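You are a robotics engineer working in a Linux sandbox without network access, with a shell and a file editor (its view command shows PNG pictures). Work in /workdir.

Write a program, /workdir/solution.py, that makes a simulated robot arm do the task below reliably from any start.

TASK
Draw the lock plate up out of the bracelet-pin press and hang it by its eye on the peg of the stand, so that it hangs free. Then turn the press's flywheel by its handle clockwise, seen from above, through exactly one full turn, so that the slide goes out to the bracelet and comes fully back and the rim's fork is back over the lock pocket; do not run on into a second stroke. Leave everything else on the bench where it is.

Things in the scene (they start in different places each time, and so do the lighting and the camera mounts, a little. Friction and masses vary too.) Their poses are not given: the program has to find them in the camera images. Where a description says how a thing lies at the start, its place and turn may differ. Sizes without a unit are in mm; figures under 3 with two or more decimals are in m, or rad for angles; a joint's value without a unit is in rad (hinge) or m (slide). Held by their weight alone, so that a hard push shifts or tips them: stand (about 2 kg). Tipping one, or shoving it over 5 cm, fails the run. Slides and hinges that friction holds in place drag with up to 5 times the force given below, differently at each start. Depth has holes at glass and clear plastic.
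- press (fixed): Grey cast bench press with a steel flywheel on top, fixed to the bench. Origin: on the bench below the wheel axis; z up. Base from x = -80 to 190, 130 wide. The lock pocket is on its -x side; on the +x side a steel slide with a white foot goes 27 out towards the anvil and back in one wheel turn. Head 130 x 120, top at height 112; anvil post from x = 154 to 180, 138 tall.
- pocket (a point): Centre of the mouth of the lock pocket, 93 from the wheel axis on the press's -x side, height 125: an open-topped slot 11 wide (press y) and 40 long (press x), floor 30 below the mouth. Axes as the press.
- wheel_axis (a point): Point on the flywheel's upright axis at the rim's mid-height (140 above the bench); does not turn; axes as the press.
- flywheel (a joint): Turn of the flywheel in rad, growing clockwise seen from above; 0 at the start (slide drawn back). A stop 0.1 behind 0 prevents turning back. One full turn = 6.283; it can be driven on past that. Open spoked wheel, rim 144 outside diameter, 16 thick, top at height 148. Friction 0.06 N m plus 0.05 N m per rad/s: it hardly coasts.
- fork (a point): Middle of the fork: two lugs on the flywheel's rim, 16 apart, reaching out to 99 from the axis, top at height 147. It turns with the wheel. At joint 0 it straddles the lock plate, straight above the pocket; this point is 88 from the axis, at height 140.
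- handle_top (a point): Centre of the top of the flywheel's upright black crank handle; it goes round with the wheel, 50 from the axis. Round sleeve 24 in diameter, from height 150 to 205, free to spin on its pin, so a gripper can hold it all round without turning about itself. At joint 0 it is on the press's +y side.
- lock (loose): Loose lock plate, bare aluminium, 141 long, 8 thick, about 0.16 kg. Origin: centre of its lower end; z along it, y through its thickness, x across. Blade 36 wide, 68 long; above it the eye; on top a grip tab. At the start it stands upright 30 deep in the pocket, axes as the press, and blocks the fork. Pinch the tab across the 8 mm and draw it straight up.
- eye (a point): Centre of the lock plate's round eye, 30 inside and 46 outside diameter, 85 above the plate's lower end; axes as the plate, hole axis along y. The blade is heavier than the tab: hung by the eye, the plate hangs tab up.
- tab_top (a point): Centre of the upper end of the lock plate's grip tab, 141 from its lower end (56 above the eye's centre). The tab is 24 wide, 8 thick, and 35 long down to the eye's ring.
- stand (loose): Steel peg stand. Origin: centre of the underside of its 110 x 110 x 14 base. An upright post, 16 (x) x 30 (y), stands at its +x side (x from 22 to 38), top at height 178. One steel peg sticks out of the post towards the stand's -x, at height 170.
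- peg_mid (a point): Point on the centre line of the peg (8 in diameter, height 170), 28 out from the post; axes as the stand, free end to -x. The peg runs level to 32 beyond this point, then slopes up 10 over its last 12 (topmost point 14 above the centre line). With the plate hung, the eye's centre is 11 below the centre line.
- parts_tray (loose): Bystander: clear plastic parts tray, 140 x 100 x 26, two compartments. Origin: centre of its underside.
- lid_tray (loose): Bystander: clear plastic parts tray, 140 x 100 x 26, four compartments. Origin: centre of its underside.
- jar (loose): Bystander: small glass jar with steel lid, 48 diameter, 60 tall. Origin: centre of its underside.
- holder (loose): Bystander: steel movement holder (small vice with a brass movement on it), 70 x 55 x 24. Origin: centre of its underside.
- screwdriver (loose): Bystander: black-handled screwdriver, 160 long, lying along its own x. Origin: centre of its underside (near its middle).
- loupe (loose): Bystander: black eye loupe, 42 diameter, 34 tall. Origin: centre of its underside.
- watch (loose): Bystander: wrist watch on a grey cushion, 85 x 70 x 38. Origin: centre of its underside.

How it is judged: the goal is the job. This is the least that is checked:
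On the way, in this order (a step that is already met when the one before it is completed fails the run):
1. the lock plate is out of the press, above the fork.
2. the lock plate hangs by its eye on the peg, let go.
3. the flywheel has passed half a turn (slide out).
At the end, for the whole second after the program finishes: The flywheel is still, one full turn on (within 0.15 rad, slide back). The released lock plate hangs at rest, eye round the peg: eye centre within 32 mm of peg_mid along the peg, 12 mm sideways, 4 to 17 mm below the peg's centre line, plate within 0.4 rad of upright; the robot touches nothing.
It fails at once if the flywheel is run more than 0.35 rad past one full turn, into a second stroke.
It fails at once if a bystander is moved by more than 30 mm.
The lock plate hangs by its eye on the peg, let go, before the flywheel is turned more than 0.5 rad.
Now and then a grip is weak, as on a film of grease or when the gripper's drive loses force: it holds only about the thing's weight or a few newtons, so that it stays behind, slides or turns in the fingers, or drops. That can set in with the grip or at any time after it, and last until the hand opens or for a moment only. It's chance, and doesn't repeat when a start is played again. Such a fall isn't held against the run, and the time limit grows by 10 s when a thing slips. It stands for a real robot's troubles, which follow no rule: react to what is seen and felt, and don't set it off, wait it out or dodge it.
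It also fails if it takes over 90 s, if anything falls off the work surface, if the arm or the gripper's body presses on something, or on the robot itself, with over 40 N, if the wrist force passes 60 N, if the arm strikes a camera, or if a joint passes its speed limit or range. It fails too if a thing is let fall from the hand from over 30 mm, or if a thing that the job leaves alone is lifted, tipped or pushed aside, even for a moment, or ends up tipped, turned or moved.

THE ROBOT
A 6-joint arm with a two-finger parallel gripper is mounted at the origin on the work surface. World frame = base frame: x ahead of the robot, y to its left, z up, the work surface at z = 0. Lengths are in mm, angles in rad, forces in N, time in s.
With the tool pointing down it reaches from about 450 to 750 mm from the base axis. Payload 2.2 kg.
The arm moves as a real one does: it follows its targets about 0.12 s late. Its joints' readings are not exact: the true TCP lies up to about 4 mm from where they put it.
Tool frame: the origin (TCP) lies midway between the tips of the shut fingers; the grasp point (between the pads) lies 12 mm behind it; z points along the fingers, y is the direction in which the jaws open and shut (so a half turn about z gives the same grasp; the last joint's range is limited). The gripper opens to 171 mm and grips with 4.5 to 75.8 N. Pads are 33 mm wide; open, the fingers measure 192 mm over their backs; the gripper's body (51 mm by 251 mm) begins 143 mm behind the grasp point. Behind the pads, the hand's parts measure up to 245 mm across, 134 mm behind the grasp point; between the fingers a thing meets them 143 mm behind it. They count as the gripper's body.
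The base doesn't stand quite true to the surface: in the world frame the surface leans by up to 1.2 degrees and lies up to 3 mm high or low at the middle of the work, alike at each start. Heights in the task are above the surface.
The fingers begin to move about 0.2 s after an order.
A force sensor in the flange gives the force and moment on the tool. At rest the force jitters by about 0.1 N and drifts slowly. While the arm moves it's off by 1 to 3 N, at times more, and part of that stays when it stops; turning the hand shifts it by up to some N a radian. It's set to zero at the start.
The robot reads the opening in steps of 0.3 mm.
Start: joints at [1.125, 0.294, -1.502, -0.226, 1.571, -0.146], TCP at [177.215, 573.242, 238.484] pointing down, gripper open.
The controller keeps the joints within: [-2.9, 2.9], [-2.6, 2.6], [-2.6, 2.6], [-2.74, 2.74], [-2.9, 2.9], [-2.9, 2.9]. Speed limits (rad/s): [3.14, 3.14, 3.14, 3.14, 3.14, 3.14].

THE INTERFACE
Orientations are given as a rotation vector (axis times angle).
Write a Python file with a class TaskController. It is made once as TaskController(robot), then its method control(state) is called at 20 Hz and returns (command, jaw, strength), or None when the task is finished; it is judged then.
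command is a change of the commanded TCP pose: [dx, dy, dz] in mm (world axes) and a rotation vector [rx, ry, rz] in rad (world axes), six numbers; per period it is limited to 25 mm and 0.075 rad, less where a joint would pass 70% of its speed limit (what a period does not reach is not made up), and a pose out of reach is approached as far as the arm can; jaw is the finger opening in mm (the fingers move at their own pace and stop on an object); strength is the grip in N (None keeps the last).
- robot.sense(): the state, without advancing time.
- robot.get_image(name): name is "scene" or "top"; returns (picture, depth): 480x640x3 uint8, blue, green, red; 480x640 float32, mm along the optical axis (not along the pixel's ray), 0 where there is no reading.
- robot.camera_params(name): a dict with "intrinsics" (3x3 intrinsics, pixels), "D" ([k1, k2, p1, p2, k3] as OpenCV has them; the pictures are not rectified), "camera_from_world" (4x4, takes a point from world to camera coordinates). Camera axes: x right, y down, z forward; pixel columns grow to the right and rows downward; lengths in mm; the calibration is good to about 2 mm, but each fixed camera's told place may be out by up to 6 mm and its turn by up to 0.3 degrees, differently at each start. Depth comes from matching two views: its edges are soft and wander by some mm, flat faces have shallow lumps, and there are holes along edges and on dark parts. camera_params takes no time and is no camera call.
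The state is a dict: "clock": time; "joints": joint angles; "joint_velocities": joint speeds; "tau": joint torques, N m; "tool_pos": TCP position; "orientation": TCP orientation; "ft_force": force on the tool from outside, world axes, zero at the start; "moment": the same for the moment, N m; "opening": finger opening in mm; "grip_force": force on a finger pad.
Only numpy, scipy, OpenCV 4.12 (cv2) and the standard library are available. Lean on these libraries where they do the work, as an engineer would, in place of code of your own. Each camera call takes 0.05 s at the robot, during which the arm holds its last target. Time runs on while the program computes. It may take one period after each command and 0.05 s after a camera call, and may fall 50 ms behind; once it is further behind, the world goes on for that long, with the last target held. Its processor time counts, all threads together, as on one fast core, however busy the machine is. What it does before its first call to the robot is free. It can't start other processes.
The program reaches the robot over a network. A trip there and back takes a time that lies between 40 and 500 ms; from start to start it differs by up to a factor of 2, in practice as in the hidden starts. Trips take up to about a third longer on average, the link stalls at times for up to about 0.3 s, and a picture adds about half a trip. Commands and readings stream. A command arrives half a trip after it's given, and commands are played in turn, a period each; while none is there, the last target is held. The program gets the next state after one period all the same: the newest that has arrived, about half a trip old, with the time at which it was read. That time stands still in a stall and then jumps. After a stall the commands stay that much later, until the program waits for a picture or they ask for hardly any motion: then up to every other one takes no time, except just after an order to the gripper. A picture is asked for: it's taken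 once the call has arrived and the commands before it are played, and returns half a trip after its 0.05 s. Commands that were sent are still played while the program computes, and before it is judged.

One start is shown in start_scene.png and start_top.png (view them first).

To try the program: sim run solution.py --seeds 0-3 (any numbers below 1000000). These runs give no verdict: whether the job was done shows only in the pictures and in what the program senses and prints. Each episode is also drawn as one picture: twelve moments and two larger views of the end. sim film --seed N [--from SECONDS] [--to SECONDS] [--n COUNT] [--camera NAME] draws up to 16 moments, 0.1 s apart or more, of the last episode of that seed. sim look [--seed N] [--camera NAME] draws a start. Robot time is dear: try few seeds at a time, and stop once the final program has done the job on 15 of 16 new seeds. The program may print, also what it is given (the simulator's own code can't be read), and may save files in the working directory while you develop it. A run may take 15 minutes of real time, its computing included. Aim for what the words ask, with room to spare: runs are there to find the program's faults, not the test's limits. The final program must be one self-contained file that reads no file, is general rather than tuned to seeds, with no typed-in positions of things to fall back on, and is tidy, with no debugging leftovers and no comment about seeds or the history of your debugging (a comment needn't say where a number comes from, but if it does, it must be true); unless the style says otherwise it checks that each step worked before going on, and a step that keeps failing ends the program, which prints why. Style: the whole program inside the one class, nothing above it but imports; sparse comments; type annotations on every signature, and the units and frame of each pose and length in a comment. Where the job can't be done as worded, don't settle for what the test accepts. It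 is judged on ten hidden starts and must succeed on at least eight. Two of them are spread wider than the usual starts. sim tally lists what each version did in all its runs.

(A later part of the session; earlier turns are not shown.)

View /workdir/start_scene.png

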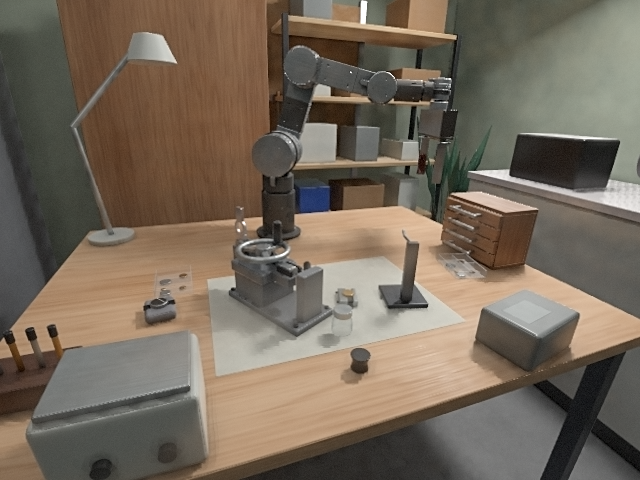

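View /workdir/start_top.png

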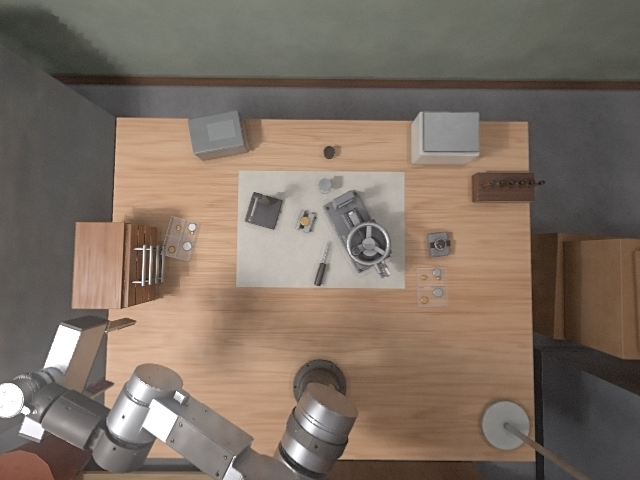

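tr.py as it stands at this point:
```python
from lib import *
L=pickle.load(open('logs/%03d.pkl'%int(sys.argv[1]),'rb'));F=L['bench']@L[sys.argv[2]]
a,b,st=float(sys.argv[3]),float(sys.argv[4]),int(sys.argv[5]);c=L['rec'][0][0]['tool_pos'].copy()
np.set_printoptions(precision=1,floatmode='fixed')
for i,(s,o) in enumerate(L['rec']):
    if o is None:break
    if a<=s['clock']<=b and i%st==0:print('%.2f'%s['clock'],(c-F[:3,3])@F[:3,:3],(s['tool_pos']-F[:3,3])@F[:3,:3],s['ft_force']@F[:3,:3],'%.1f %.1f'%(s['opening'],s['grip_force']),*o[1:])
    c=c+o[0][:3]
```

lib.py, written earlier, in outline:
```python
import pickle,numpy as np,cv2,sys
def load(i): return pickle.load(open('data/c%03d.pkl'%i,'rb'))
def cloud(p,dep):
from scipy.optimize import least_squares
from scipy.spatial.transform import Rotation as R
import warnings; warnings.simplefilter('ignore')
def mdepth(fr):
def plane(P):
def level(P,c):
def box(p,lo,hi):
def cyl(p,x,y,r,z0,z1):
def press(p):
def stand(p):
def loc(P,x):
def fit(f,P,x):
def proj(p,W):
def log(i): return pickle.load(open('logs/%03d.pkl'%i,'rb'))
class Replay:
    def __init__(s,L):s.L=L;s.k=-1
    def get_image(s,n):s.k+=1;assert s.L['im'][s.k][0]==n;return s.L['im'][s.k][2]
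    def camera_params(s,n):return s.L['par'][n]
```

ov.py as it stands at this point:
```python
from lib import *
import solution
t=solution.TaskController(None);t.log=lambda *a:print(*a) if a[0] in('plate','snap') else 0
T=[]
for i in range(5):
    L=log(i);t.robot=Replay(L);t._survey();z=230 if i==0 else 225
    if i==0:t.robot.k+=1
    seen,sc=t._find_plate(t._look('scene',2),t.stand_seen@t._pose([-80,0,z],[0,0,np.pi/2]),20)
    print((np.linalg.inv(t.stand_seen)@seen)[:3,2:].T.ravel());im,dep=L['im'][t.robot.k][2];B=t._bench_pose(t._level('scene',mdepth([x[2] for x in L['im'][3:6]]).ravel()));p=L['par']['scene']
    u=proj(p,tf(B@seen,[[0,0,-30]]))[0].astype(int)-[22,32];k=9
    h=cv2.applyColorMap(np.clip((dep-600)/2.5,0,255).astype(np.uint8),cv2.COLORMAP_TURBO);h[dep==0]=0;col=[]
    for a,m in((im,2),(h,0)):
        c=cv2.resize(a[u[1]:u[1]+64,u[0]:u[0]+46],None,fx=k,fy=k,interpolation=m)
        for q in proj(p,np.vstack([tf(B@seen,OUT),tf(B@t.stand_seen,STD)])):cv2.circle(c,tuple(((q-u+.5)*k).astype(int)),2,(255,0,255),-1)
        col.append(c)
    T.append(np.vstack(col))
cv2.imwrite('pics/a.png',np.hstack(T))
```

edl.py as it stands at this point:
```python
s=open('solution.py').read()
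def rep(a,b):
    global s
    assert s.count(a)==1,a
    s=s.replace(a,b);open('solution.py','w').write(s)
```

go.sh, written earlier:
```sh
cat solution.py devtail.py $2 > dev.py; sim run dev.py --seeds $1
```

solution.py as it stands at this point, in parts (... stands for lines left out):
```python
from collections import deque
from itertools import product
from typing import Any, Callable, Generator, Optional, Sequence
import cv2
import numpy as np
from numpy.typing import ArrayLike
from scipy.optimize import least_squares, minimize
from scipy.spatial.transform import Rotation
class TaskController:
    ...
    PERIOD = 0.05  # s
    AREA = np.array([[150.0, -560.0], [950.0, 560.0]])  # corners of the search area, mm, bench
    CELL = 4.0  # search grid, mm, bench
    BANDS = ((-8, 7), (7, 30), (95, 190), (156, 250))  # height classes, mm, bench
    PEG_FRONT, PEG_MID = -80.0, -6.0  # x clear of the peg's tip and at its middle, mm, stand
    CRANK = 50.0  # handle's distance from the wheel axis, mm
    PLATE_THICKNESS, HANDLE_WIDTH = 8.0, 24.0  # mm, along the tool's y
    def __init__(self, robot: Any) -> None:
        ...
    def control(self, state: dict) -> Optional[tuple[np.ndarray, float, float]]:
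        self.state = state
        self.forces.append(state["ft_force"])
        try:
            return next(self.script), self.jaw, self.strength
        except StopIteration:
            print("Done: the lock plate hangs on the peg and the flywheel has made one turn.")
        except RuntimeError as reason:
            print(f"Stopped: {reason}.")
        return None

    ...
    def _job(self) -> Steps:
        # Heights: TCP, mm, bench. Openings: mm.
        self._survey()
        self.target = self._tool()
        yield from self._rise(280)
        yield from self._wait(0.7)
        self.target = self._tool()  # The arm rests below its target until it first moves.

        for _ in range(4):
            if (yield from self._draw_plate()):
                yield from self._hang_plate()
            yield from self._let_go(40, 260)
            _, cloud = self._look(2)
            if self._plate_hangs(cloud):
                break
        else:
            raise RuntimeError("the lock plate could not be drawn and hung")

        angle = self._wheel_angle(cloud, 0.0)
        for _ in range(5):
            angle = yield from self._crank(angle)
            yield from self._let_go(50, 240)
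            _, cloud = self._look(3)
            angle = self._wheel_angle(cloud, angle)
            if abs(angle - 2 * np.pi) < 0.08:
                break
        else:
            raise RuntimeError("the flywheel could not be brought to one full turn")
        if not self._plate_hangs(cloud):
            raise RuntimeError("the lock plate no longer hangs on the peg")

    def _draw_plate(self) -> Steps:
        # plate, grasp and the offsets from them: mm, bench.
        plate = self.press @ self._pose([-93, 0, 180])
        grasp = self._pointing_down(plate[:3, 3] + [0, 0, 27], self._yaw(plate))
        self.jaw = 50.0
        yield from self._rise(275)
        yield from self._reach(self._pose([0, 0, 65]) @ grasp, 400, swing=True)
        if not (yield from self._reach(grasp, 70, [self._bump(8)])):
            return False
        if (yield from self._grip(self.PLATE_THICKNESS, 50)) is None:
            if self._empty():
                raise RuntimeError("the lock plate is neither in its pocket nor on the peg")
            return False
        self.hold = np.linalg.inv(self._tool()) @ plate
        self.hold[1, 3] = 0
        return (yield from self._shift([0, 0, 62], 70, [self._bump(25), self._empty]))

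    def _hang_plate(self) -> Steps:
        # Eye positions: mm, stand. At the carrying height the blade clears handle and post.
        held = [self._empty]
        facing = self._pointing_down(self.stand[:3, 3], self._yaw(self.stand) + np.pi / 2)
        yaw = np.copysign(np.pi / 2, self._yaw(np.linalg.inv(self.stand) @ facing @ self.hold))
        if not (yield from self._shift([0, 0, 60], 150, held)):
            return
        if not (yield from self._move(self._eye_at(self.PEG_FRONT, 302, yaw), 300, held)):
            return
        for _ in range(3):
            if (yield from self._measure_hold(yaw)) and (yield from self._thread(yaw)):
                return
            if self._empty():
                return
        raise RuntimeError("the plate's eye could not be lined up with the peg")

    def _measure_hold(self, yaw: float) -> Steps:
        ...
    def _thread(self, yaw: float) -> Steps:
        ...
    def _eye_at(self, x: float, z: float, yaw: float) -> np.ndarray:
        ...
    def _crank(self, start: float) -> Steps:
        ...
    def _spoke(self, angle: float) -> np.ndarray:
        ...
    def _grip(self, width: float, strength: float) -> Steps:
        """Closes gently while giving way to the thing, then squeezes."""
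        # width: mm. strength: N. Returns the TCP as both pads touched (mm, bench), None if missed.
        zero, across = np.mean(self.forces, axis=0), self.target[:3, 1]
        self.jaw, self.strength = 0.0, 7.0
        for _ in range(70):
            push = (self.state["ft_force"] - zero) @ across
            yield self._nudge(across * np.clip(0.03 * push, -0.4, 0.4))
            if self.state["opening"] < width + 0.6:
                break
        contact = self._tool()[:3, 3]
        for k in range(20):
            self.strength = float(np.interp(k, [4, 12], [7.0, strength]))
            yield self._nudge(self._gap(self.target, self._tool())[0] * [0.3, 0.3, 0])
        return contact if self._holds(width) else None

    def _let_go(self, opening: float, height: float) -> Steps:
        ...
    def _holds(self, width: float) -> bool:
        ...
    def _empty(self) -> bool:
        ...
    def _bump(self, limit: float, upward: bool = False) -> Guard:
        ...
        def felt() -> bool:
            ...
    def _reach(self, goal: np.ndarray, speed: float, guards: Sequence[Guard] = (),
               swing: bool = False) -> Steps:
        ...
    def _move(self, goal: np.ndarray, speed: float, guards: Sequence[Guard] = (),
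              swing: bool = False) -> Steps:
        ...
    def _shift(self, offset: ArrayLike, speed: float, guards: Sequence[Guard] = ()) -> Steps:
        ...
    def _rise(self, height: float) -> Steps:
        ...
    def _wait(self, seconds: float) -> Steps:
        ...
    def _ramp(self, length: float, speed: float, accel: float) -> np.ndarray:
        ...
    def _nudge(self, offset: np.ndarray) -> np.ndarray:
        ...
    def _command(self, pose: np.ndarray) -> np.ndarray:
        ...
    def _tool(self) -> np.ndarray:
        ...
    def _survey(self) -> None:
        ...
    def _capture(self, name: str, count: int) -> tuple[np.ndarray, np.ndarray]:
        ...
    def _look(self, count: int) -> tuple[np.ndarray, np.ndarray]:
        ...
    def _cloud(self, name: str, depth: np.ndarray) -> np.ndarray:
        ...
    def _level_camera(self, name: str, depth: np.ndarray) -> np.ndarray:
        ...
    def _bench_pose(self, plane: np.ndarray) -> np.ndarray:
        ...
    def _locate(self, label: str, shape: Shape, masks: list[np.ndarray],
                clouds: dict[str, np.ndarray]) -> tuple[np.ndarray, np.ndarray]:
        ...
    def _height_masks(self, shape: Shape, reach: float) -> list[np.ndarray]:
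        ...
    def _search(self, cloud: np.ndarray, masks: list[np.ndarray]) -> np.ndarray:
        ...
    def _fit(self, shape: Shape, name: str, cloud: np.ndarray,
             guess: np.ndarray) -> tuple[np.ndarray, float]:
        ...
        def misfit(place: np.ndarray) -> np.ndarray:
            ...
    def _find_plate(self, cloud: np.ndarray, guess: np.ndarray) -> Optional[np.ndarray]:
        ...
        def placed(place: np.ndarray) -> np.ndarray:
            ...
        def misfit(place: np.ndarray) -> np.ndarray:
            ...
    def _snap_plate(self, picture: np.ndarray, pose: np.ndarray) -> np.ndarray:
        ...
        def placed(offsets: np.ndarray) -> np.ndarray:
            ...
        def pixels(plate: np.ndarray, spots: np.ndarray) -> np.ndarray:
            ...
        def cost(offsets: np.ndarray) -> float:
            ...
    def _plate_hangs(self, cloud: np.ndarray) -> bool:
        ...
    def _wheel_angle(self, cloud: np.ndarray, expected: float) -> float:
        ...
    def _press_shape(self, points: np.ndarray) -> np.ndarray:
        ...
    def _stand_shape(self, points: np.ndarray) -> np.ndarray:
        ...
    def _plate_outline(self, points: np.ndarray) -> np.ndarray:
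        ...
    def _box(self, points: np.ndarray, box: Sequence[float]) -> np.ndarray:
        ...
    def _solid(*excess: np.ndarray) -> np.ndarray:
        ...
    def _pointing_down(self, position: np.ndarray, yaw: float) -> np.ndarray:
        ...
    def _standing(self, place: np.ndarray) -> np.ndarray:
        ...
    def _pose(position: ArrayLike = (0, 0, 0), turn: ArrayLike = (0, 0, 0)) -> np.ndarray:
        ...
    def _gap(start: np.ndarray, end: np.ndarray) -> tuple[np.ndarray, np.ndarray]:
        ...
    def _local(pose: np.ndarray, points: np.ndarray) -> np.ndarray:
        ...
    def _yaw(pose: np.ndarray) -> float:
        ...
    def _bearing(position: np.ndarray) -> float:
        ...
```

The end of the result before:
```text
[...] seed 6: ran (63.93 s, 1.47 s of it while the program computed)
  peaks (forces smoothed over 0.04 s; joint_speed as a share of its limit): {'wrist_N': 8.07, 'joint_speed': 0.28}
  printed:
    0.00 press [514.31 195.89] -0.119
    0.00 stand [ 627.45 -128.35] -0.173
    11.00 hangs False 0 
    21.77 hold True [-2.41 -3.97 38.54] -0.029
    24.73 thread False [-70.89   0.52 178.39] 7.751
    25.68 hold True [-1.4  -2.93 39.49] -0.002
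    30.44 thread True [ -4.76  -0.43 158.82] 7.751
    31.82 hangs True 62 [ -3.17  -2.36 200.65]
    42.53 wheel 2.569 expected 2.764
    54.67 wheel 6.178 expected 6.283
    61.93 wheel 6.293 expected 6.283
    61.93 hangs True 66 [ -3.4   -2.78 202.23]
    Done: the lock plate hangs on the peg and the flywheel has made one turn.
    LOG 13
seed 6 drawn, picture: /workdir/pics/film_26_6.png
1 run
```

```bash
cd /workdir; sh go.sh 100-107 | grep -v -e drawn -e printed
```

```text
seed 100: ran (39.03 s, 1.43 s of it while the program computed)
  peaks (forces smoothed over 0.04 s; joint_speed as a share of its limit): {'wrist_N': 11.14, 'joint_speed': 0.2}
    0.00 press [569.26 255.83] -0.456
    0.00 stand [ 532.08 -206.46] 0.392
    14.65 hold True [-0.92 -1.   28.2 ] 0.04
    19.63 thread True [ -4.7   -0.45 157.95] 7.751
    21.08 hangs True 82 [ -3.11  -1.06 201.17]
    37.12 wheel 6.253 expected 6.283
    37.12 hangs True 72 [ -2.82  -2.25 201.96]
    Done: the lock plate hangs on the peg and the flywheel has made one turn.
    LOG 16
seed 101: ran (38.41 s, 1.38 s of it while the program computed)
  peaks (forces smoothed over 0.04 s; joint_speed as a share of its limit): {'wrist_N': 12.56, 'joint_speed': 0.28}
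    0.00 press [ 486.91 -179.72] 0.093
    0.00 stand [665.19 209.57] -0.131
    14.56 hold True [ 0.8   3.14 27.1 ] 0.008
    19.36 thread True [ -4.57   0.67 159.67] 7.751
    20.76 hangs True 68 [ -4.9   -1.96 200.38]
    36.58 wheel 6.273 expected 6.283
    36.58 hangs True 74 [ -4.46  -2.52 201.61]
    Done: the lock plate hangs on the peg and the flywheel has made one turn.
    LOG 14
seed 102: ran (38.11 s, 1.38 s of it while the program computed)
  peaks (forces smoothed over 0.04 s; joint_speed as a share of its limit): {'wrist_N': 9.79, 'joint_speed': 0.23}
    0.00 press [463.58 270.63] -0.198
    0.00 stand [ 529.8  -217.45] 0.066
    14.18 hold True [ 1.61 -1.89 31.54] 0.014
    18.77 thread True [ -4.89  -1.02 161.27] 7.751
    20.12 hangs True 71 [ -4.03  -2.33 202.34]
    36.26 wheel 6.273 expected 6.283
    36.26 hangs True 71 [ -3.71  -2.32 202.44]
    Done: the lock plate hangs on the peg and the flywheel has made one turn.
    LOG 15
seed 103: ran (37.48 s, 1.39 s of it while the program computed)
  peaks (forces smoothed over 0.04 s; joint_speed as a share of its limit): {'wrist_N': 12.42, 'joint_speed': 0.5}
    0.00 press [511.24 109.84] 0.183
    0.00 stand [ 545.58 -150.77] -0.484
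    13.50 hold True [ 4.25 -1.88 27.54] 0.012
    18.55 thread True [ -4.39   0.3  158.79] 7.751
    20.20 hangs True 76 [ -2.88   2.09 201.61]
    35.62 wheel 6.273 expected 6.283
    35.62 hangs True 82 [ -2.97   2.56 201.46]
    Done: the lock plate hangs on the peg and the flywheel has made one turn.
    LOG 17
seed 104: ran (38.77 s, 1.34 s of it while the program computed)
  peaks (forces smoothed over 0.04 s; joint_speed as a share of its limit): {'wrist_N': 10.56, 'joint_speed': 0.19}
    0.00 press [540.49 157.07] -0.375
    0.00 stand [ 601.95 -137.33] -0.097
    14.05 hold True [-1.95  0.91 28.59] -0.005
    19.23 thread True [ -4.41  -0.77 157.21] 7.751
    20.73 hangs True 83 [ -1.2   -1.42 202.04]
    36.77 wheel 6.268 expected 6.283
    36.77 hangs True 91 [ -1.01  -1.39 202.22]
    Done: the lock plate hangs on the peg and the flywheel has made one turn.
    LOG 20
seed 105: ran (52.0 s, 1.3 s of it while the program computed)
  peaks (forces smoothed over 0.04 s; joint_speed as a share of its limit): {'wrist_N': 12.22, 'joint_speed': 0.2}
    0.00 press [579.6  288.41] 0.011
    0.00 stand [ 546.54 -273.73] 0.051
    9.58 DRAW FAILED 3.033
    10.72 hangs False 0 
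    15.78 DRAW FAILED 2.696
    16.98 hangs False 0 
    26.62 hold True [-2.65 -2.87 34.44] 0.011
    32.05 thread True [ -4.98  -1.07 153.97] 7.751
    33.53 hangs True 83 [ -1.33  -0.44 201.65]
    50.05 wheel 6.248 expected 6.283
    50.05 hangs True 81 [ -1.07   0.64 202.88]
    Done: the lock plate hangs on the peg and the flywheel has made one turn.
    LOG 21
seed 106: ran (40.0 s, 1.24 s of it while the program computed)
  peaks (forces smoothed over 0.04 s; joint_speed as a share of its limit): {'wrist_N': 13.03, 'joint_speed': 0.24}
    0.00 press [ 614.54 -268.62] -0.037
    0.00 stand [630.62  76.03] -0.311
    15.12 hold True [-1.19 -0.41 28.05] 0.004
    20.34 thread True [ -4.75   0.96 157.88] 7.751
    21.93 hangs True 78 [ -2.41  -1.53 200.56]
    38.00 wheel 6.248 expected 6.283
    38.00 hangs True 78 [ -2.03  -1.45 200.02]
    Done: the lock plate hangs on the peg and the flywheel has made one turn.
    LOG 18
seed 107: ran (38.88 s, 1.29 s of it while the program computed)
  peaks (forces smoothed over 0.04 s; joint_speed as a share of its limit): {'wrist_N': 9.89, 'joint_speed': 0.23}
    0.00 press [577.38 224.62] 0.236
    0.00 stand [ 554.28 -301.97] 0.485
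    14.17 hold True [ 1.7  -1.25 26.45] 0.027
    19.16 thread True [ -5.6   -1.58 158.1 ] 7.751
    20.65 hangs True 89 [ -2.23  -3.55 200.61]
    36.91 wheel 6.303 expected 6.283
    36.91 hangs True 97 [ -1.85  -3.51 200.63]
    Done: the lock plate hangs on the peg and the flywheel has made one turn.
    LOG 19
8 run
```

```bash
cd /workdir; python3 tr.py 21 press 7.3 10 3 | cut -d']' -f2-; echo; python3 tr.py 21 press 13.6 16 3| cut -d']' -f2-; echo;python3 tr.py 21 press 20 22.5 4| cut -d']' -f2-;echo; python3 tr.py 21 stand 26 32.5 5| cut -d']' -f2-
cat > ov.py <<'E'
from lib import *
import solution
t=solution.TaskController(None);T=[]
for i in map(int,sys.argv[1:]):
    L=log(i);t.robot=Replay(L);t.wheel_zero=0;t._survey()
    tm=[c for c,a in L['ev'] if a[0] in('hold','plate')][-1];k=[j for j,x in enumerate(L['im']) if x[1]>tm][0];t.robot.k=k-1
    pic,cl=t._look(2);g=t.stand_seen@t._pose([-80,0,225],[0,0,np.pi/2]);a=t._find_plate(cl,g);seen=t._snap_plate(pic,a)
    print(i,t._local(g,a[:3,3]),t._local(g,seen[:3,3]),[round(a[2][2],1) for c,a in L['ev'] if a[0] in('thread','touch') and len(a)>2])
    u=proj({**L['par']['scene'],'camera_from_world':t.views['scene']},tf(seen,[[0,0,-30]]))[0].astype(int)-[22,32];k=9
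    c=cv2.resize(pic[u[1]:u[1]+64,u[0]:u[0]+46].astype(np.uint8),None,fx=k,fy=k,interpolation=2)
    for q in proj({**L['par']['scene'],'camera_from_world':t.views['scene']},np.vstack([tf(seen,OUT),tf(t.stand_seen,STD)])):cv2.circle(c,tuple(((q-u+.5)*k).astype(int)),2,(255,0,255),-1)
    T.append(c)
cv2.imwrite('pics/a.png',np.vstack([np.hstack(T[:4]),np.hstack(T[4:8])]))
E
python3 ov.py 21 14 15 16 17 18 19 20
```

View /workdir/pics/a.png

```text
 [-92.6   0.4 207.6] [ 3.9 -4.6  1.0] 49.9 0.0 0.0 7.0
 [-92.7   0.3 207.4] [ 3.6 -4.4  0.3] 49.9 0.0 0.0 7.0
 [-92.8   0.3 207.3] [ 3.6 -4.4 -0.2] 37.4 0.0 0.0 7.0
 [-92.7   0.3 207.5] [ 3.5 -4.4  0.2] 19.5 0.0 0.0 7.0
 [-92.5  -0.2 207.5] [ 3.2 -5.2  0.9] 8.4 6.8 0.0 7.0
 [-92.5  -0.2 207.5] [ 3.4 -5.8  0.3] 8.4 5.1 0.0 7.0
 [-92.6  -0.1 207.6] [ 3.3 -4.9  0.1] 8.4 2.7 0.0 23.125
 [-92.6   0.0 207.6] [ 3.4 -4.9 -0.3] 8.4 2.7 0.0 39.25
 [-92.4   0.3 207.8] [ 3.5 -4.7  0.1] 8.8 2.7 0.0 50.0
 [-92.3   0.4 207.8] [ 3.3 -5.0  0.3] 8.8 2.7 0.0 50.0
 [-92.3   0.4 207.6] [ 3.3 -4.8  0.5] 8.8 2.7 0.0 50.0
 [-92.2   0.5 207.5] [ 3.5 -5.0  0.5] 8.8 2.7 0.0 50.0
 [-92.5   0.3 207.5] [ 3.2 -4.9 -0.6] 8.8 2.7 0.0 50.0
 [-92.6   0.5 215.1] [ 4.9 -4.7 -0.5] 8.4 2.7 0.0 50.0
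 [-91.7   1.1 226.9] [ 3.6 -4.8 -0.1] 7.8 2.7 0.0 50.0
 [-92.2   1.0 237.2] [ 4.3 -3.8 -0.3] 0.3 0.0 40 50.0
 [-91.3   1.5 246.4] [ 4.1 -4.1  2.0] 0.3 0.0 40 50.0
 [-92.5   0.7 245.3] [ 3.4 -4.1 -0.6] 8.4 0.0 40 50.0

 [-92.8   0.2 207.2] [ 3.5 -4.6  0.1] 49.9 0.0 0.0 7.0
 [-92.8   0.3 207.3] [ 3.5 -4.3 -0.1] 48.5 0.0 0.0 7.0
 [-92.6   0.3 207.5] [ 3.6 -4.2  0.5] 32.0 0.0 0.0 7.0
 [-92.6   0.4 207.5] [ 3.4 -4.4  0.6] 14.2 0.0 0.0 7.0
 [-92.5  -0.1 207.5] [ 3.0 -4.7  0.6] 8.4 6.9 0.0 7.0
 [-92.5  -0.4 207.5] [ 3.3 -5.2  0.6] 8.4 7.0 0.0 12.375
 [-92.4  -0.6 207.5] [ 2.9 -6.6  1.1] 8.1 12.4 0.0 28.5
 [-92.3  -1.0 207.4] [ 2.9 -7.4  0.4] 8.1 20.9 0.0 44.625
 [-92.3  -0.8 207.4] [ 3.0 -7.4  0.0] 8.1 20.9 0.0 50.0
 [-92.2  -0.8 207.5] [ 2.6 -7.4 -0.0] 8.1 20.9 0.0 50.0
 [-92.2  -0.8 207.5] [ 2.7 -7.3 -0.2] 8.1 20.9 0.0 50.0
 [-92.1  -0.7 207.5] [ 2.7 -7.4  0.3] 8.1 20.9 0.0 50.0
 [-93.2  -1.1 208.0] [ 3.5 -7.5 -3.4] 8.1 20.9 0.0 50.0
 [-92.2   0.3 218.9] [ 4.1 -5.4 -1.8] 8.1 20.9 0.0 50.0
 [-91.8   1.5 230.9] [ 2.9 -5.0  0.1] 2.7 0.0 40 50.0
 [-92.2   0.6 239.8] [ 3.8 -4.4 -0.6] 0.3 0.0 40 50.0

 [-92.7   0.4 207.5] [ 3.7 -4.3  0.0] 30.0 0.0 0.0 7.0
 [-92.7   0.1 207.4] [ 3.2 -5.0  0.9] 8.4 6.8 0.0 7.0
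 [-92.6   0.1 207.4] [ 3.6 -4.8  0.7] 8.4 6.8 0.0 7.0
 [-92.6  -0.1 207.4] [ 3.6 -5.7  0.6] 8.4 12.1 0.0 28.5
 [-92.5  -0.6 207.4] [ 2.9 -7.6  0.6] 8.1 33.4 0.0 50.0
 [-92.4  -0.8 207.4] [ 2.6 -8.7  1.1] 7.8 49.4 0.0 50.0
 [-92.3  -0.8 207.4] [ 2.6 -8.7  1.0] 8.1 49.4 0.0 50.0
 [-92.3  -0.8 207.4] [ 2.0 -8.5  1.2] 8.1 49.4 0.0 50.0
 [-93.2  -0.8 212.9] [ 2.5 -8.4 -2.9] 7.8 49.4 0.0 50.0
 [-93.1  -0.8 220.5] [ 4.0 -8.8 -3.5] 7.8 49.4 0.0 50.0
 [-91.9  -0.1 235.9] [ 4.0 -8.5 -1.1] 8.1 49.4 0.0 50.0
 [-92.4   0.6 249.4] [ 2.6 -6.1 -1.7] 7.8 49.6 0.0 50.0

 [-79.8   0.2 286.7] [-1.6 -9.5 -0.1] 7.8 49.7 0.0 50.0
 [-80.8   1.1 254.8] [-0.6 -8.9 -2.6] 7.8 49.7 0.0 50.0
 [-79.7  -0.5 253.1] [-0.9 -9.0 -1.5] 7.8 49.7 0.0 50.0
 [-78.0  -1.5 248.6] [-1.6 -9.4  0.2] 7.8 49.7 0.0 50.0
 [-73.1  -1.0 217.4] [-1.2 -8.8 -2.0] 7.8 49.7 0.0 50.0
 [-70.3  -2.4 213.5] [-0.8 -8.9  0.3] 7.8 49.7 0.0 50.0
 [-70.5  -2.1 213.0] [-1.2 -9.4 -1.6] 7.8 49.7 0.0 50.0
 [-65.0  -2.2 212.9] [-1.3 -9.1 -0.8] 7.8 49.7 0.0 50.0
 [-59.4  -2.1 212.0] [-1.1 -8.8 -1.0] 7.8 49.7 0.0 50.0
 [-53.0  -2.1 211.5] [-1.2 -8.6 -1.2] 7.8 49.7 0.0 50.0
 [-46.6  -2.1 211.0] [-2.0 -9.5 -1.2] 7.8 49.7 0.0 50.0
 [-37.5  -2.1 209.6] [-1.4 -9.3 -1.2] 7.8 49.7 0.0 50.0
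 [-25.9  -2.0 206.4] [-1.7 -8.7 -1.4] 7.8 49.7 0.0 50.0
 [-14.4  -2.0 204.0] [-1.2 -9.0 -0.7] 7.8 49.7 0.0 50.0
 [ -8.8  -1.8 202.4] [-1.5 -9.2 -1.5] 7.8 49.7 0.0 50.0
 [ -8.7  -2.0 202.6] [-1.1 -9.2 -1.2] 7.8 49.7 0.0 50.0
 [ -8.4  -2.2 201.3] [-0.7 -9.4 -1.0] 7.8 49.7 0.0 50.0
 [ -8.6  -2.0 198.1] [-0.9 -9.2 -1.3] 7.8 49.7 0.0 50.0
 [ -8.6  -2.0 195.6] [-1.2 -9.2 -0.8] 7.8 49.7 0.0 50.0
 [ -8.6  -2.0 193.1] [-0.9 -9.3 -0.6] 7.8 49.7 0.0 50.0
 [ -8.6  -2.0 190.6] [-1.0 -9.3 -0.6] 7.8 49.7 0.0 50.0
 [ -8.4  -2.5 188.8] [-1.3 -9.4  1.0] 7.8 49.7 0.0 50.0
 [ -7.8  -3.4 188.3] [ -1.3 -10.3   6.2] 7.8 49.7 40 50.0
 [ -8.9  -2.3 188.6] [ -1.1 -10.7   1.7] 8.4 0.0 40 50.0
21 [ 1.669 -3.284 -3.314] [ 2.504 -3.284 -5.629] [np.float64(154.0)]
14 [ 3.713 -2.588  2.448] [ 0.91  -2.588  0.541] [np.float64(159.7)]
15 [-1.428 -1.732 -3.185] [-0.982 -1.732 -3.675] [np.float64(161.3)]
16 [ 0.687 -1.595  0.155] [ 0.573 -1.595  0.868] [np.float64(158.0)]
17 [8.884 1.371 0.804] [4.633 1.371 0.918] [np.float64(158.8)]
18 [ 2.607 -0.243 -0.177] [-0.876 -0.243  0.312] [np.float64(157.9)]
19 [-3.484 -1.919  1.944] [-1.786 -1.919  1.911] [np.float64(158.1)]
20 [4.679 0.333 1.977] [1.725 0.333 0.453] [np.float64(157.2)]
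```

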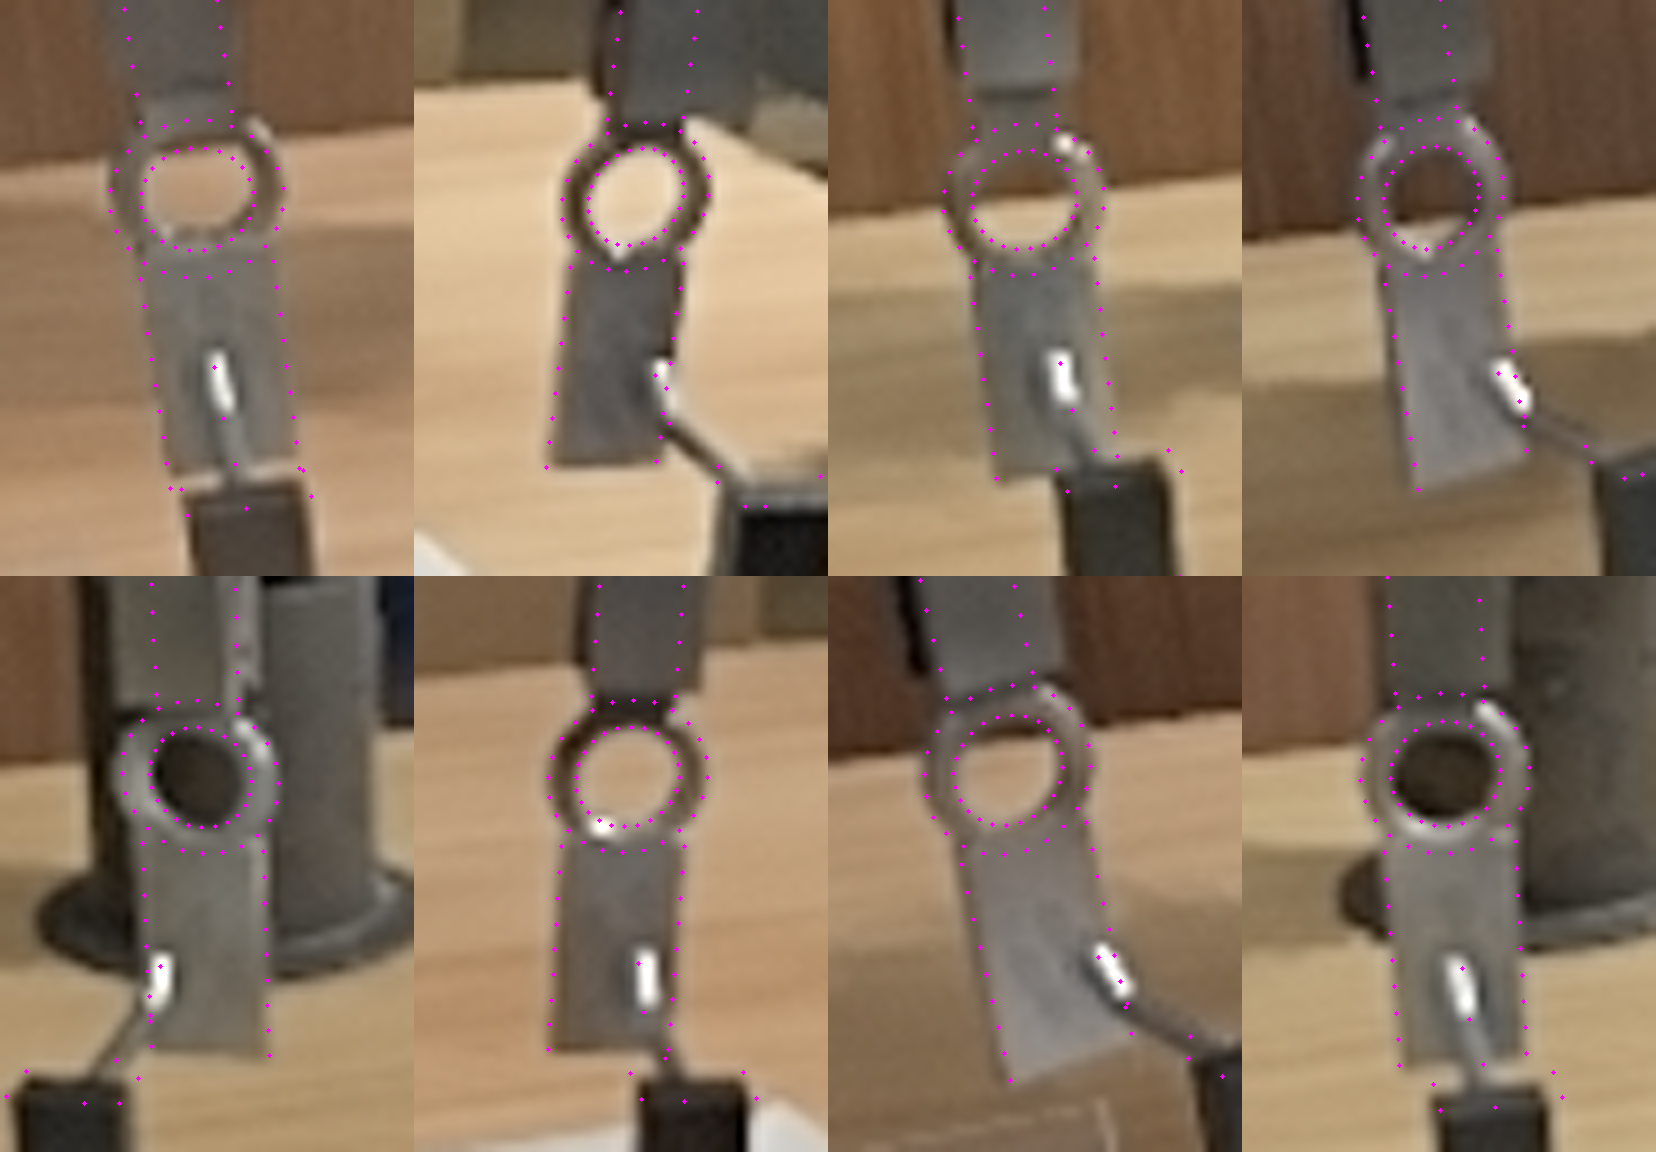

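```bash
cd /workdir; python3 - <<'E'
from edl import rep
rep('''        return contact if self._holds(width) else None
''','''        firm = self.state["grip_force"] > 0.3 * strength
        return contact if firm and self._holds(width) else None
''')
rep("(mm, bench), None if missed.","(mm, bench), None if failed.")
rep('''            print("Done: the lock plate hangs on the peg and the flywheel has made one turn.")
''','''            print(f"Done: the lock plate hangs on the peg, the flywheel is at {end.value:.2f} rad.")
''')
rep("except StopIteration:","except StopIteration as end:")
rep('''            if self._plate_hangs(cloud):
                break
''','''            if self._plate_hangs(cloud):
                break
            print("The lock plate is not on the peg yet.")
''')
rep('''< 0.08:
                break
''','''< 0.08:
                break
            print(f"The flywheel is at {angle:.2f} rad, not at one full turn.")
''')
rep('''no longer hangs on the peg")
''','''no longer hangs on the peg")
        return angle
''')
rep('''            if self._empty():
                return
        raise''','''            if self._empty():
                return
            print("The plate's eye is not lined up with the peg.")
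        raise''')
E
awk 'length>100' solution.py; sim run solution.py --seeds 200-207 | grep -v printed
```

```text
seed 200: ran (38.28 s, 1.02 s of it while the program computed)
  peaks (forces smoothed over 0.04 s; joint_speed as a share of its limit): {'wrist_N': 13.03, 'joint_speed': 0.2}
    Done: the lock plate hangs on the peg, the flywheel is at 6.27 rad.
seed 201: ran (38.75 s, 1.15 s of it while the program computed)
  peaks (forces smoothed over 0.04 s; joint_speed as a share of its limit): {'wrist_N': 15.21, 'joint_speed': 0.21}
    Done: the lock plate hangs on the peg, the flywheel is at 6.27 rad.
seed 202: ran (38.66 s, 1.08 s of it while the program computed)
  peaks (forces smoothed over 0.04 s; joint_speed as a share of its limit): {'wrist_N': 12.51, 'joint_speed': 0.41}
    Done: the lock plate hangs on the peg, the flywheel is at 6.28 rad.
seed 203: ran (38.81 s, 1.16 s of it while the program computed)
  peaks (forces smoothed over 0.04 s; joint_speed as a share of its limit): {'wrist_N': 18.41, 'joint_speed': 0.21}
    Done: the lock plate hangs on the peg, the flywheel is at 6.27 rad.
seed 204: ran (39.79 s, 1.13 s of it while the program computed)
  peaks (forces smoothed over 0.04 s; joint_speed as a share of its limit): {'wrist_N': 13.88, 'joint_speed': 0.23}
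    Done: the lock plate hangs on the peg, the flywheel is at 6.26 rad.
seed 205: ran (39.61 s, 1.15 s of it while the program computed)
  peaks (forces smoothed over 0.04 s; joint_speed as a share of its limit): {'wrist_N': 11.11, 'joint_speed': 0.5}
    Done: the lock plate hangs on the peg, the flywheel is at 6.28 rad.
seed 206: ran (38.16 s, 1.12 s of it while the program computed)
  peaks (forces smoothed over 0.04 s; joint_speed as a share of its limit): {'wrist_N': 12.13, 'joint_speed': 0.3}
    Done: the lock plate hangs on the peg, the flywheel is at 6.28 rad.
seed 207: ran (38.4 s, 1.16 s of it while the program computed)
  peaks (forces smoothed over 0.04 s; joint_speed as a share of its limit): {'wrist_N': 7.94, 'joint_speed': 0.24}
    Done: the lock plate hangs on the peg, the flywheel is at 6.27 rad.
seed 200 drawn, picture: /workdir/pics/film_42_200.png
seed 201 drawn, picture: /workdir/pics/film_42_201.png
seed 202 drawn, picture: /workdir/pics/film_42_202.png
seed 203 drawn, picture: /workdir/pics/film_42_203.png
seed 204 drawn, picture: /workdir/pics/film_42_204.png
seed 205 drawn, picture: /workdir/pics/film_42_205.png
seed 206 drawn, picture: /workdir/pics/film_42_206.png
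seed 207 drawn, picture: /workdir/pics/film_42_207.png
8 run
```

```bash
cd /workdir; sim run solution.py --seeds 208-215 | grep -v -e printed -e drawn; python3 - <<'E'
import cv2,glob,numpy as np
T=[]
for s in range(200,216):
    im=cv2.imread(glob.glob('pics/film_*_%d.png'%s)[0])
    a=cv2.resize(im[80:185,60:235],(490,294),interpolation=2);b=cv2.resize(im[675+160:675+370,720:1070],(490,294),interpolation=2)
    cv2.putText(a,str(s),(5,22),0,.7,(0,255,255),2);T.append(np.hstack([a,b]))
for n,o in(('a',0),('b',8)):cv2.imwrite('pics/%s.png'%n,np.vstack([np.hstack(T[o+i:o+i+2]) for i in range(0,8,2)]))
E
```

View /workdir/pics/a.png

View /workdir/pics/b.png

```text
seed 208: ran (37.46 s, 1.18 s of it while the program computed)
  peaks (forces smoothed over 0.04 s; joint_speed as a share of its limit): {'wrist_N': 9.42, 'joint_speed': 0.19}
    Done: the lock plate hangs on the peg, the flywheel is at 6.30 rad.
seed 209: ran (41.06 s, 1.18 s of it while the program computed)
  peaks (forces smoothed over 0.04 s; joint_speed as a share of its limit): {'wrist_N': 8.23, 'joint_speed': 0.26}
    Done: the lock plate hangs on the peg, the flywheel is at 6.28 rad.
seed 210: ran (39.74 s, 1.2 s of it while the program computed)
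  peaks (forces smoothed over 0.04 s; joint_speed as a share of its limit): {'wrist_N': 10.15, 'joint_speed': 0.27}
    Done: the lock plate hangs on the peg, the flywheel is at 6.28 rad.
seed 211: ran (39.18 s, 1.23 s of it while the program computed)
  peaks (forces smoothed over 0.04 s; joint_speed as a share of its limit): {'wrist_N': 11.24, 'joint_speed': 0.2}
    Done: the lock plate hangs on the peg, the flywheel is at 6.28 rad.
seed 212: ran (38.62 s, 1.12 s of it while the program computed)
  peaks (forces smoothed over 0.04 s; joint_speed as a share of its limit): {'wrist_N': 8.93, 'joint_speed': 0.25}
    Done: the lock plate hangs on the peg, the flywheel is at 6.28 rad.
seed 213: ran (39.25 s, 1.12 s of it while the program computed)
  peaks (forces smoothed over 0.04 s; joint_speed as a share of its limit): {'wrist_N': 16.18, 'joint_speed': 0.27}
    Done: the lock plate hangs on the peg, the flywheel is at 6.25 rad.
seed 214: ran (36.78 s, 1.16 s of it while the program computed)
  peaks (forces smoothed over 0.04 s; joint_speed as a share of its limit): {'wrist_N': 6.89, 'joint_speed': 0.47}
    Done: the lock plate hangs on the peg, the flywheel is at 6.29 rad.
seed 215: ran (38.97 s, 1.24 s of it while the program computed)
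  peaks (forces smoothed over 0.04 s; joint_speed as a share of its limit): {'wrist_N': 10.0, 'joint_speed': 0.25}
    Done: the lock plate hangs on the peg, the flywheel is at 6.27 rad.
8 run
```

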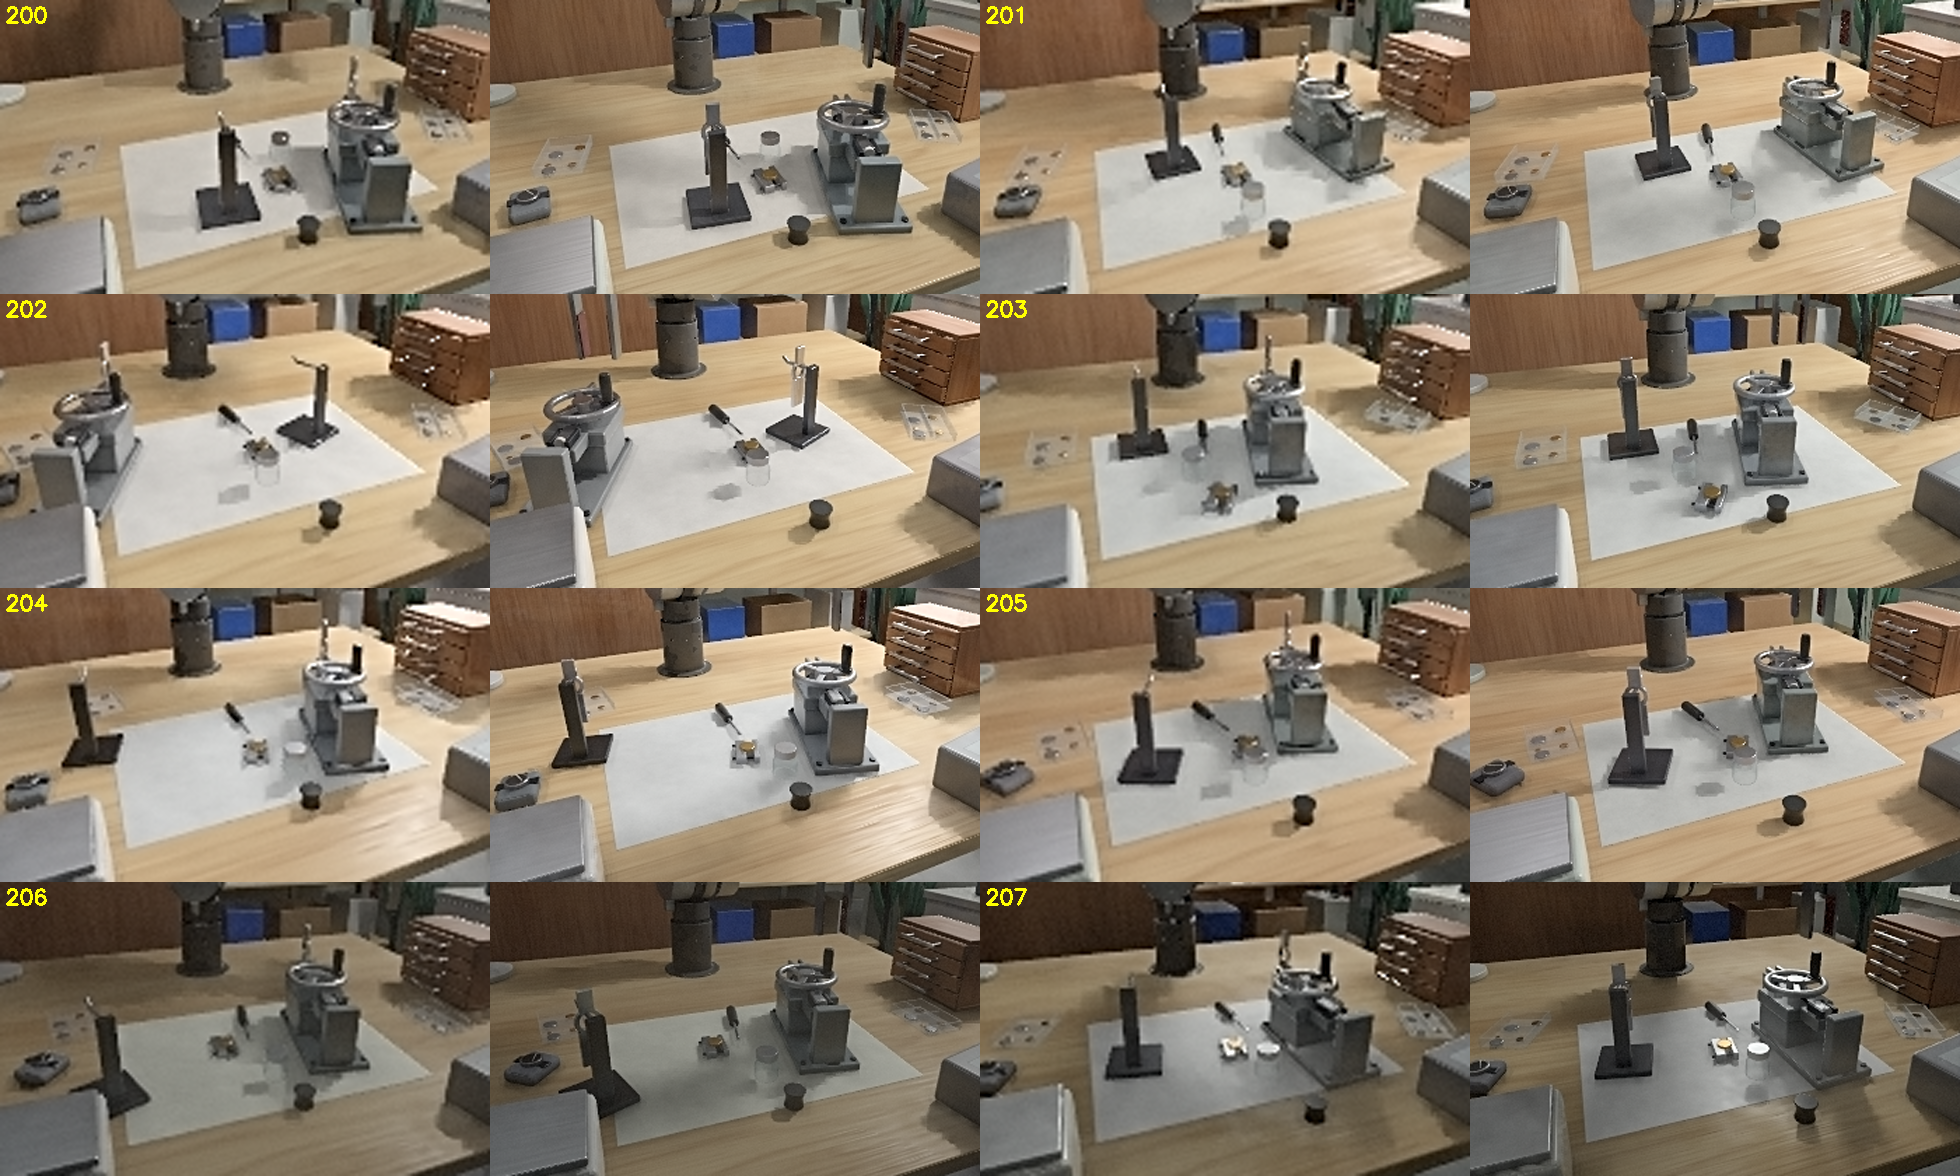

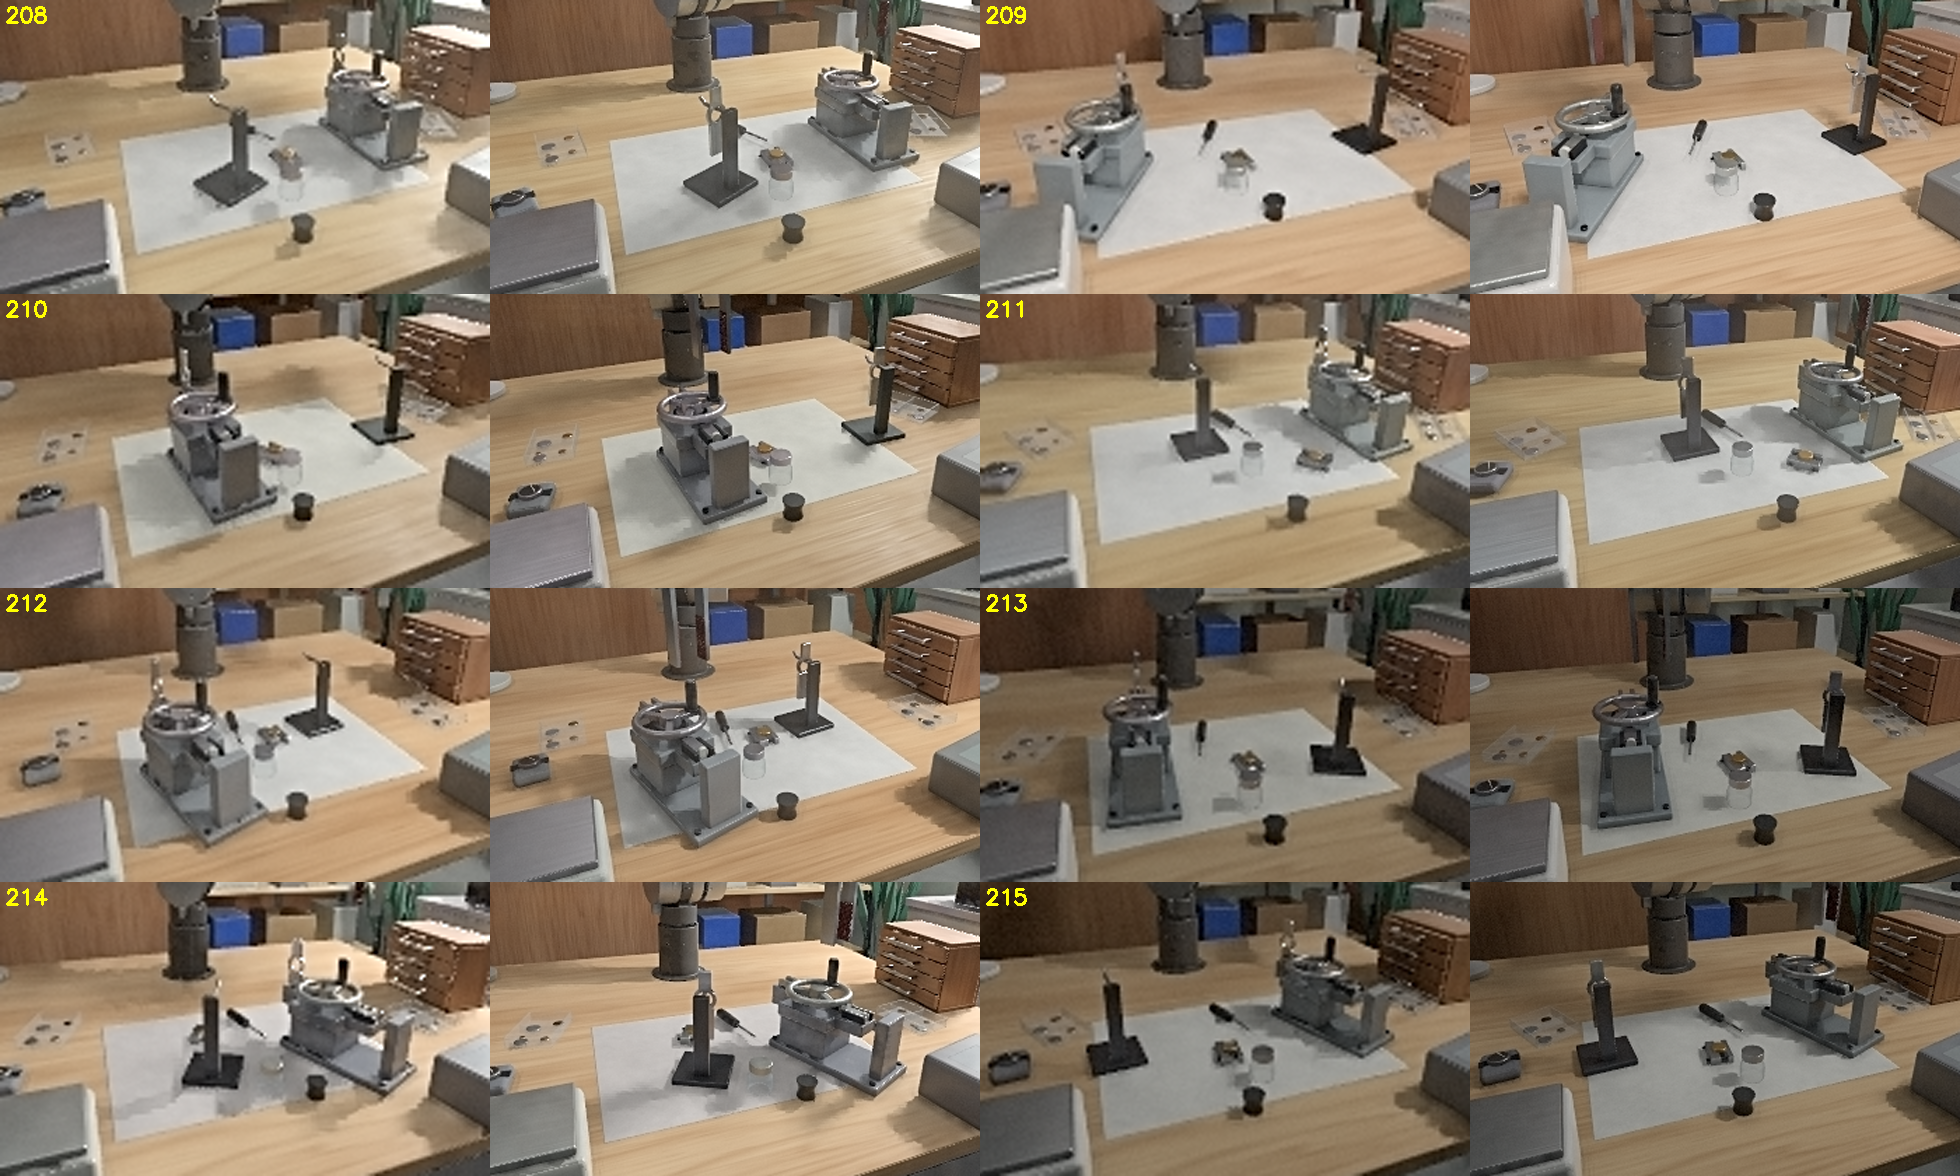

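```bash
cd /workdir; sim film --seed 214 --from 25 --to 34 --n 6 --camera scene; cp "$(ls -t pics/*.png | head -1)" pics/c.png; sim tally | tail -25
```

View /workdir/pics/c.png

```text
picture: /workdir/pics/part_0_214.png
version 1, cap.py: 12 runs, on seeds 0-11; peak wrist force 0 N, highest fall 0 mm, largest shift of a thing to be left alone 0 mm
version 2, dev.py: 1 runs, on seeds 0; peak wrist force 33 N, highest fall 0 mm, largest shift of a thing to be left alone 0 mm
version 3, dev.py: 4 runs, on seeds 1-4; peak wrist force 33 N, highest fall 0 mm, largest shift of a thing to be left alone 0 mm
version 4, dev.py: 8 runs, on seeds 5-12; peak wrist force 13 N, highest fall 0 mm, largest shift of a thing to be left alone 0 mm
version 5, dev.py: 1 runs, on seeds 6; peak wrist force 8 N, highest fall 0 mm, largest shift of a thing to be left alone 0 mm
version 6, dev.py: 8 runs, on seeds 100-107; peak wrist force 13 N, highest fall 0 mm, largest shift of a thing to be left alone 0 mm
version 7, solution.py as it stands: 16 runs, on seeds 200-215; peak wrist force 18 N, highest fall 0 mm, largest shift of a thing to be left alone 0 mm
```

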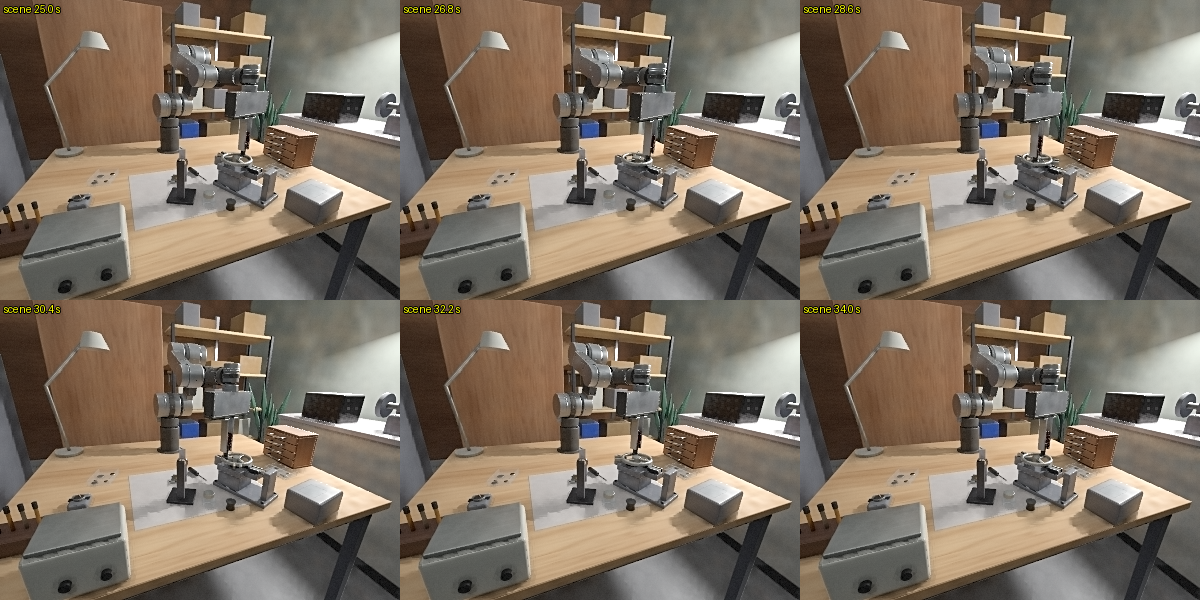

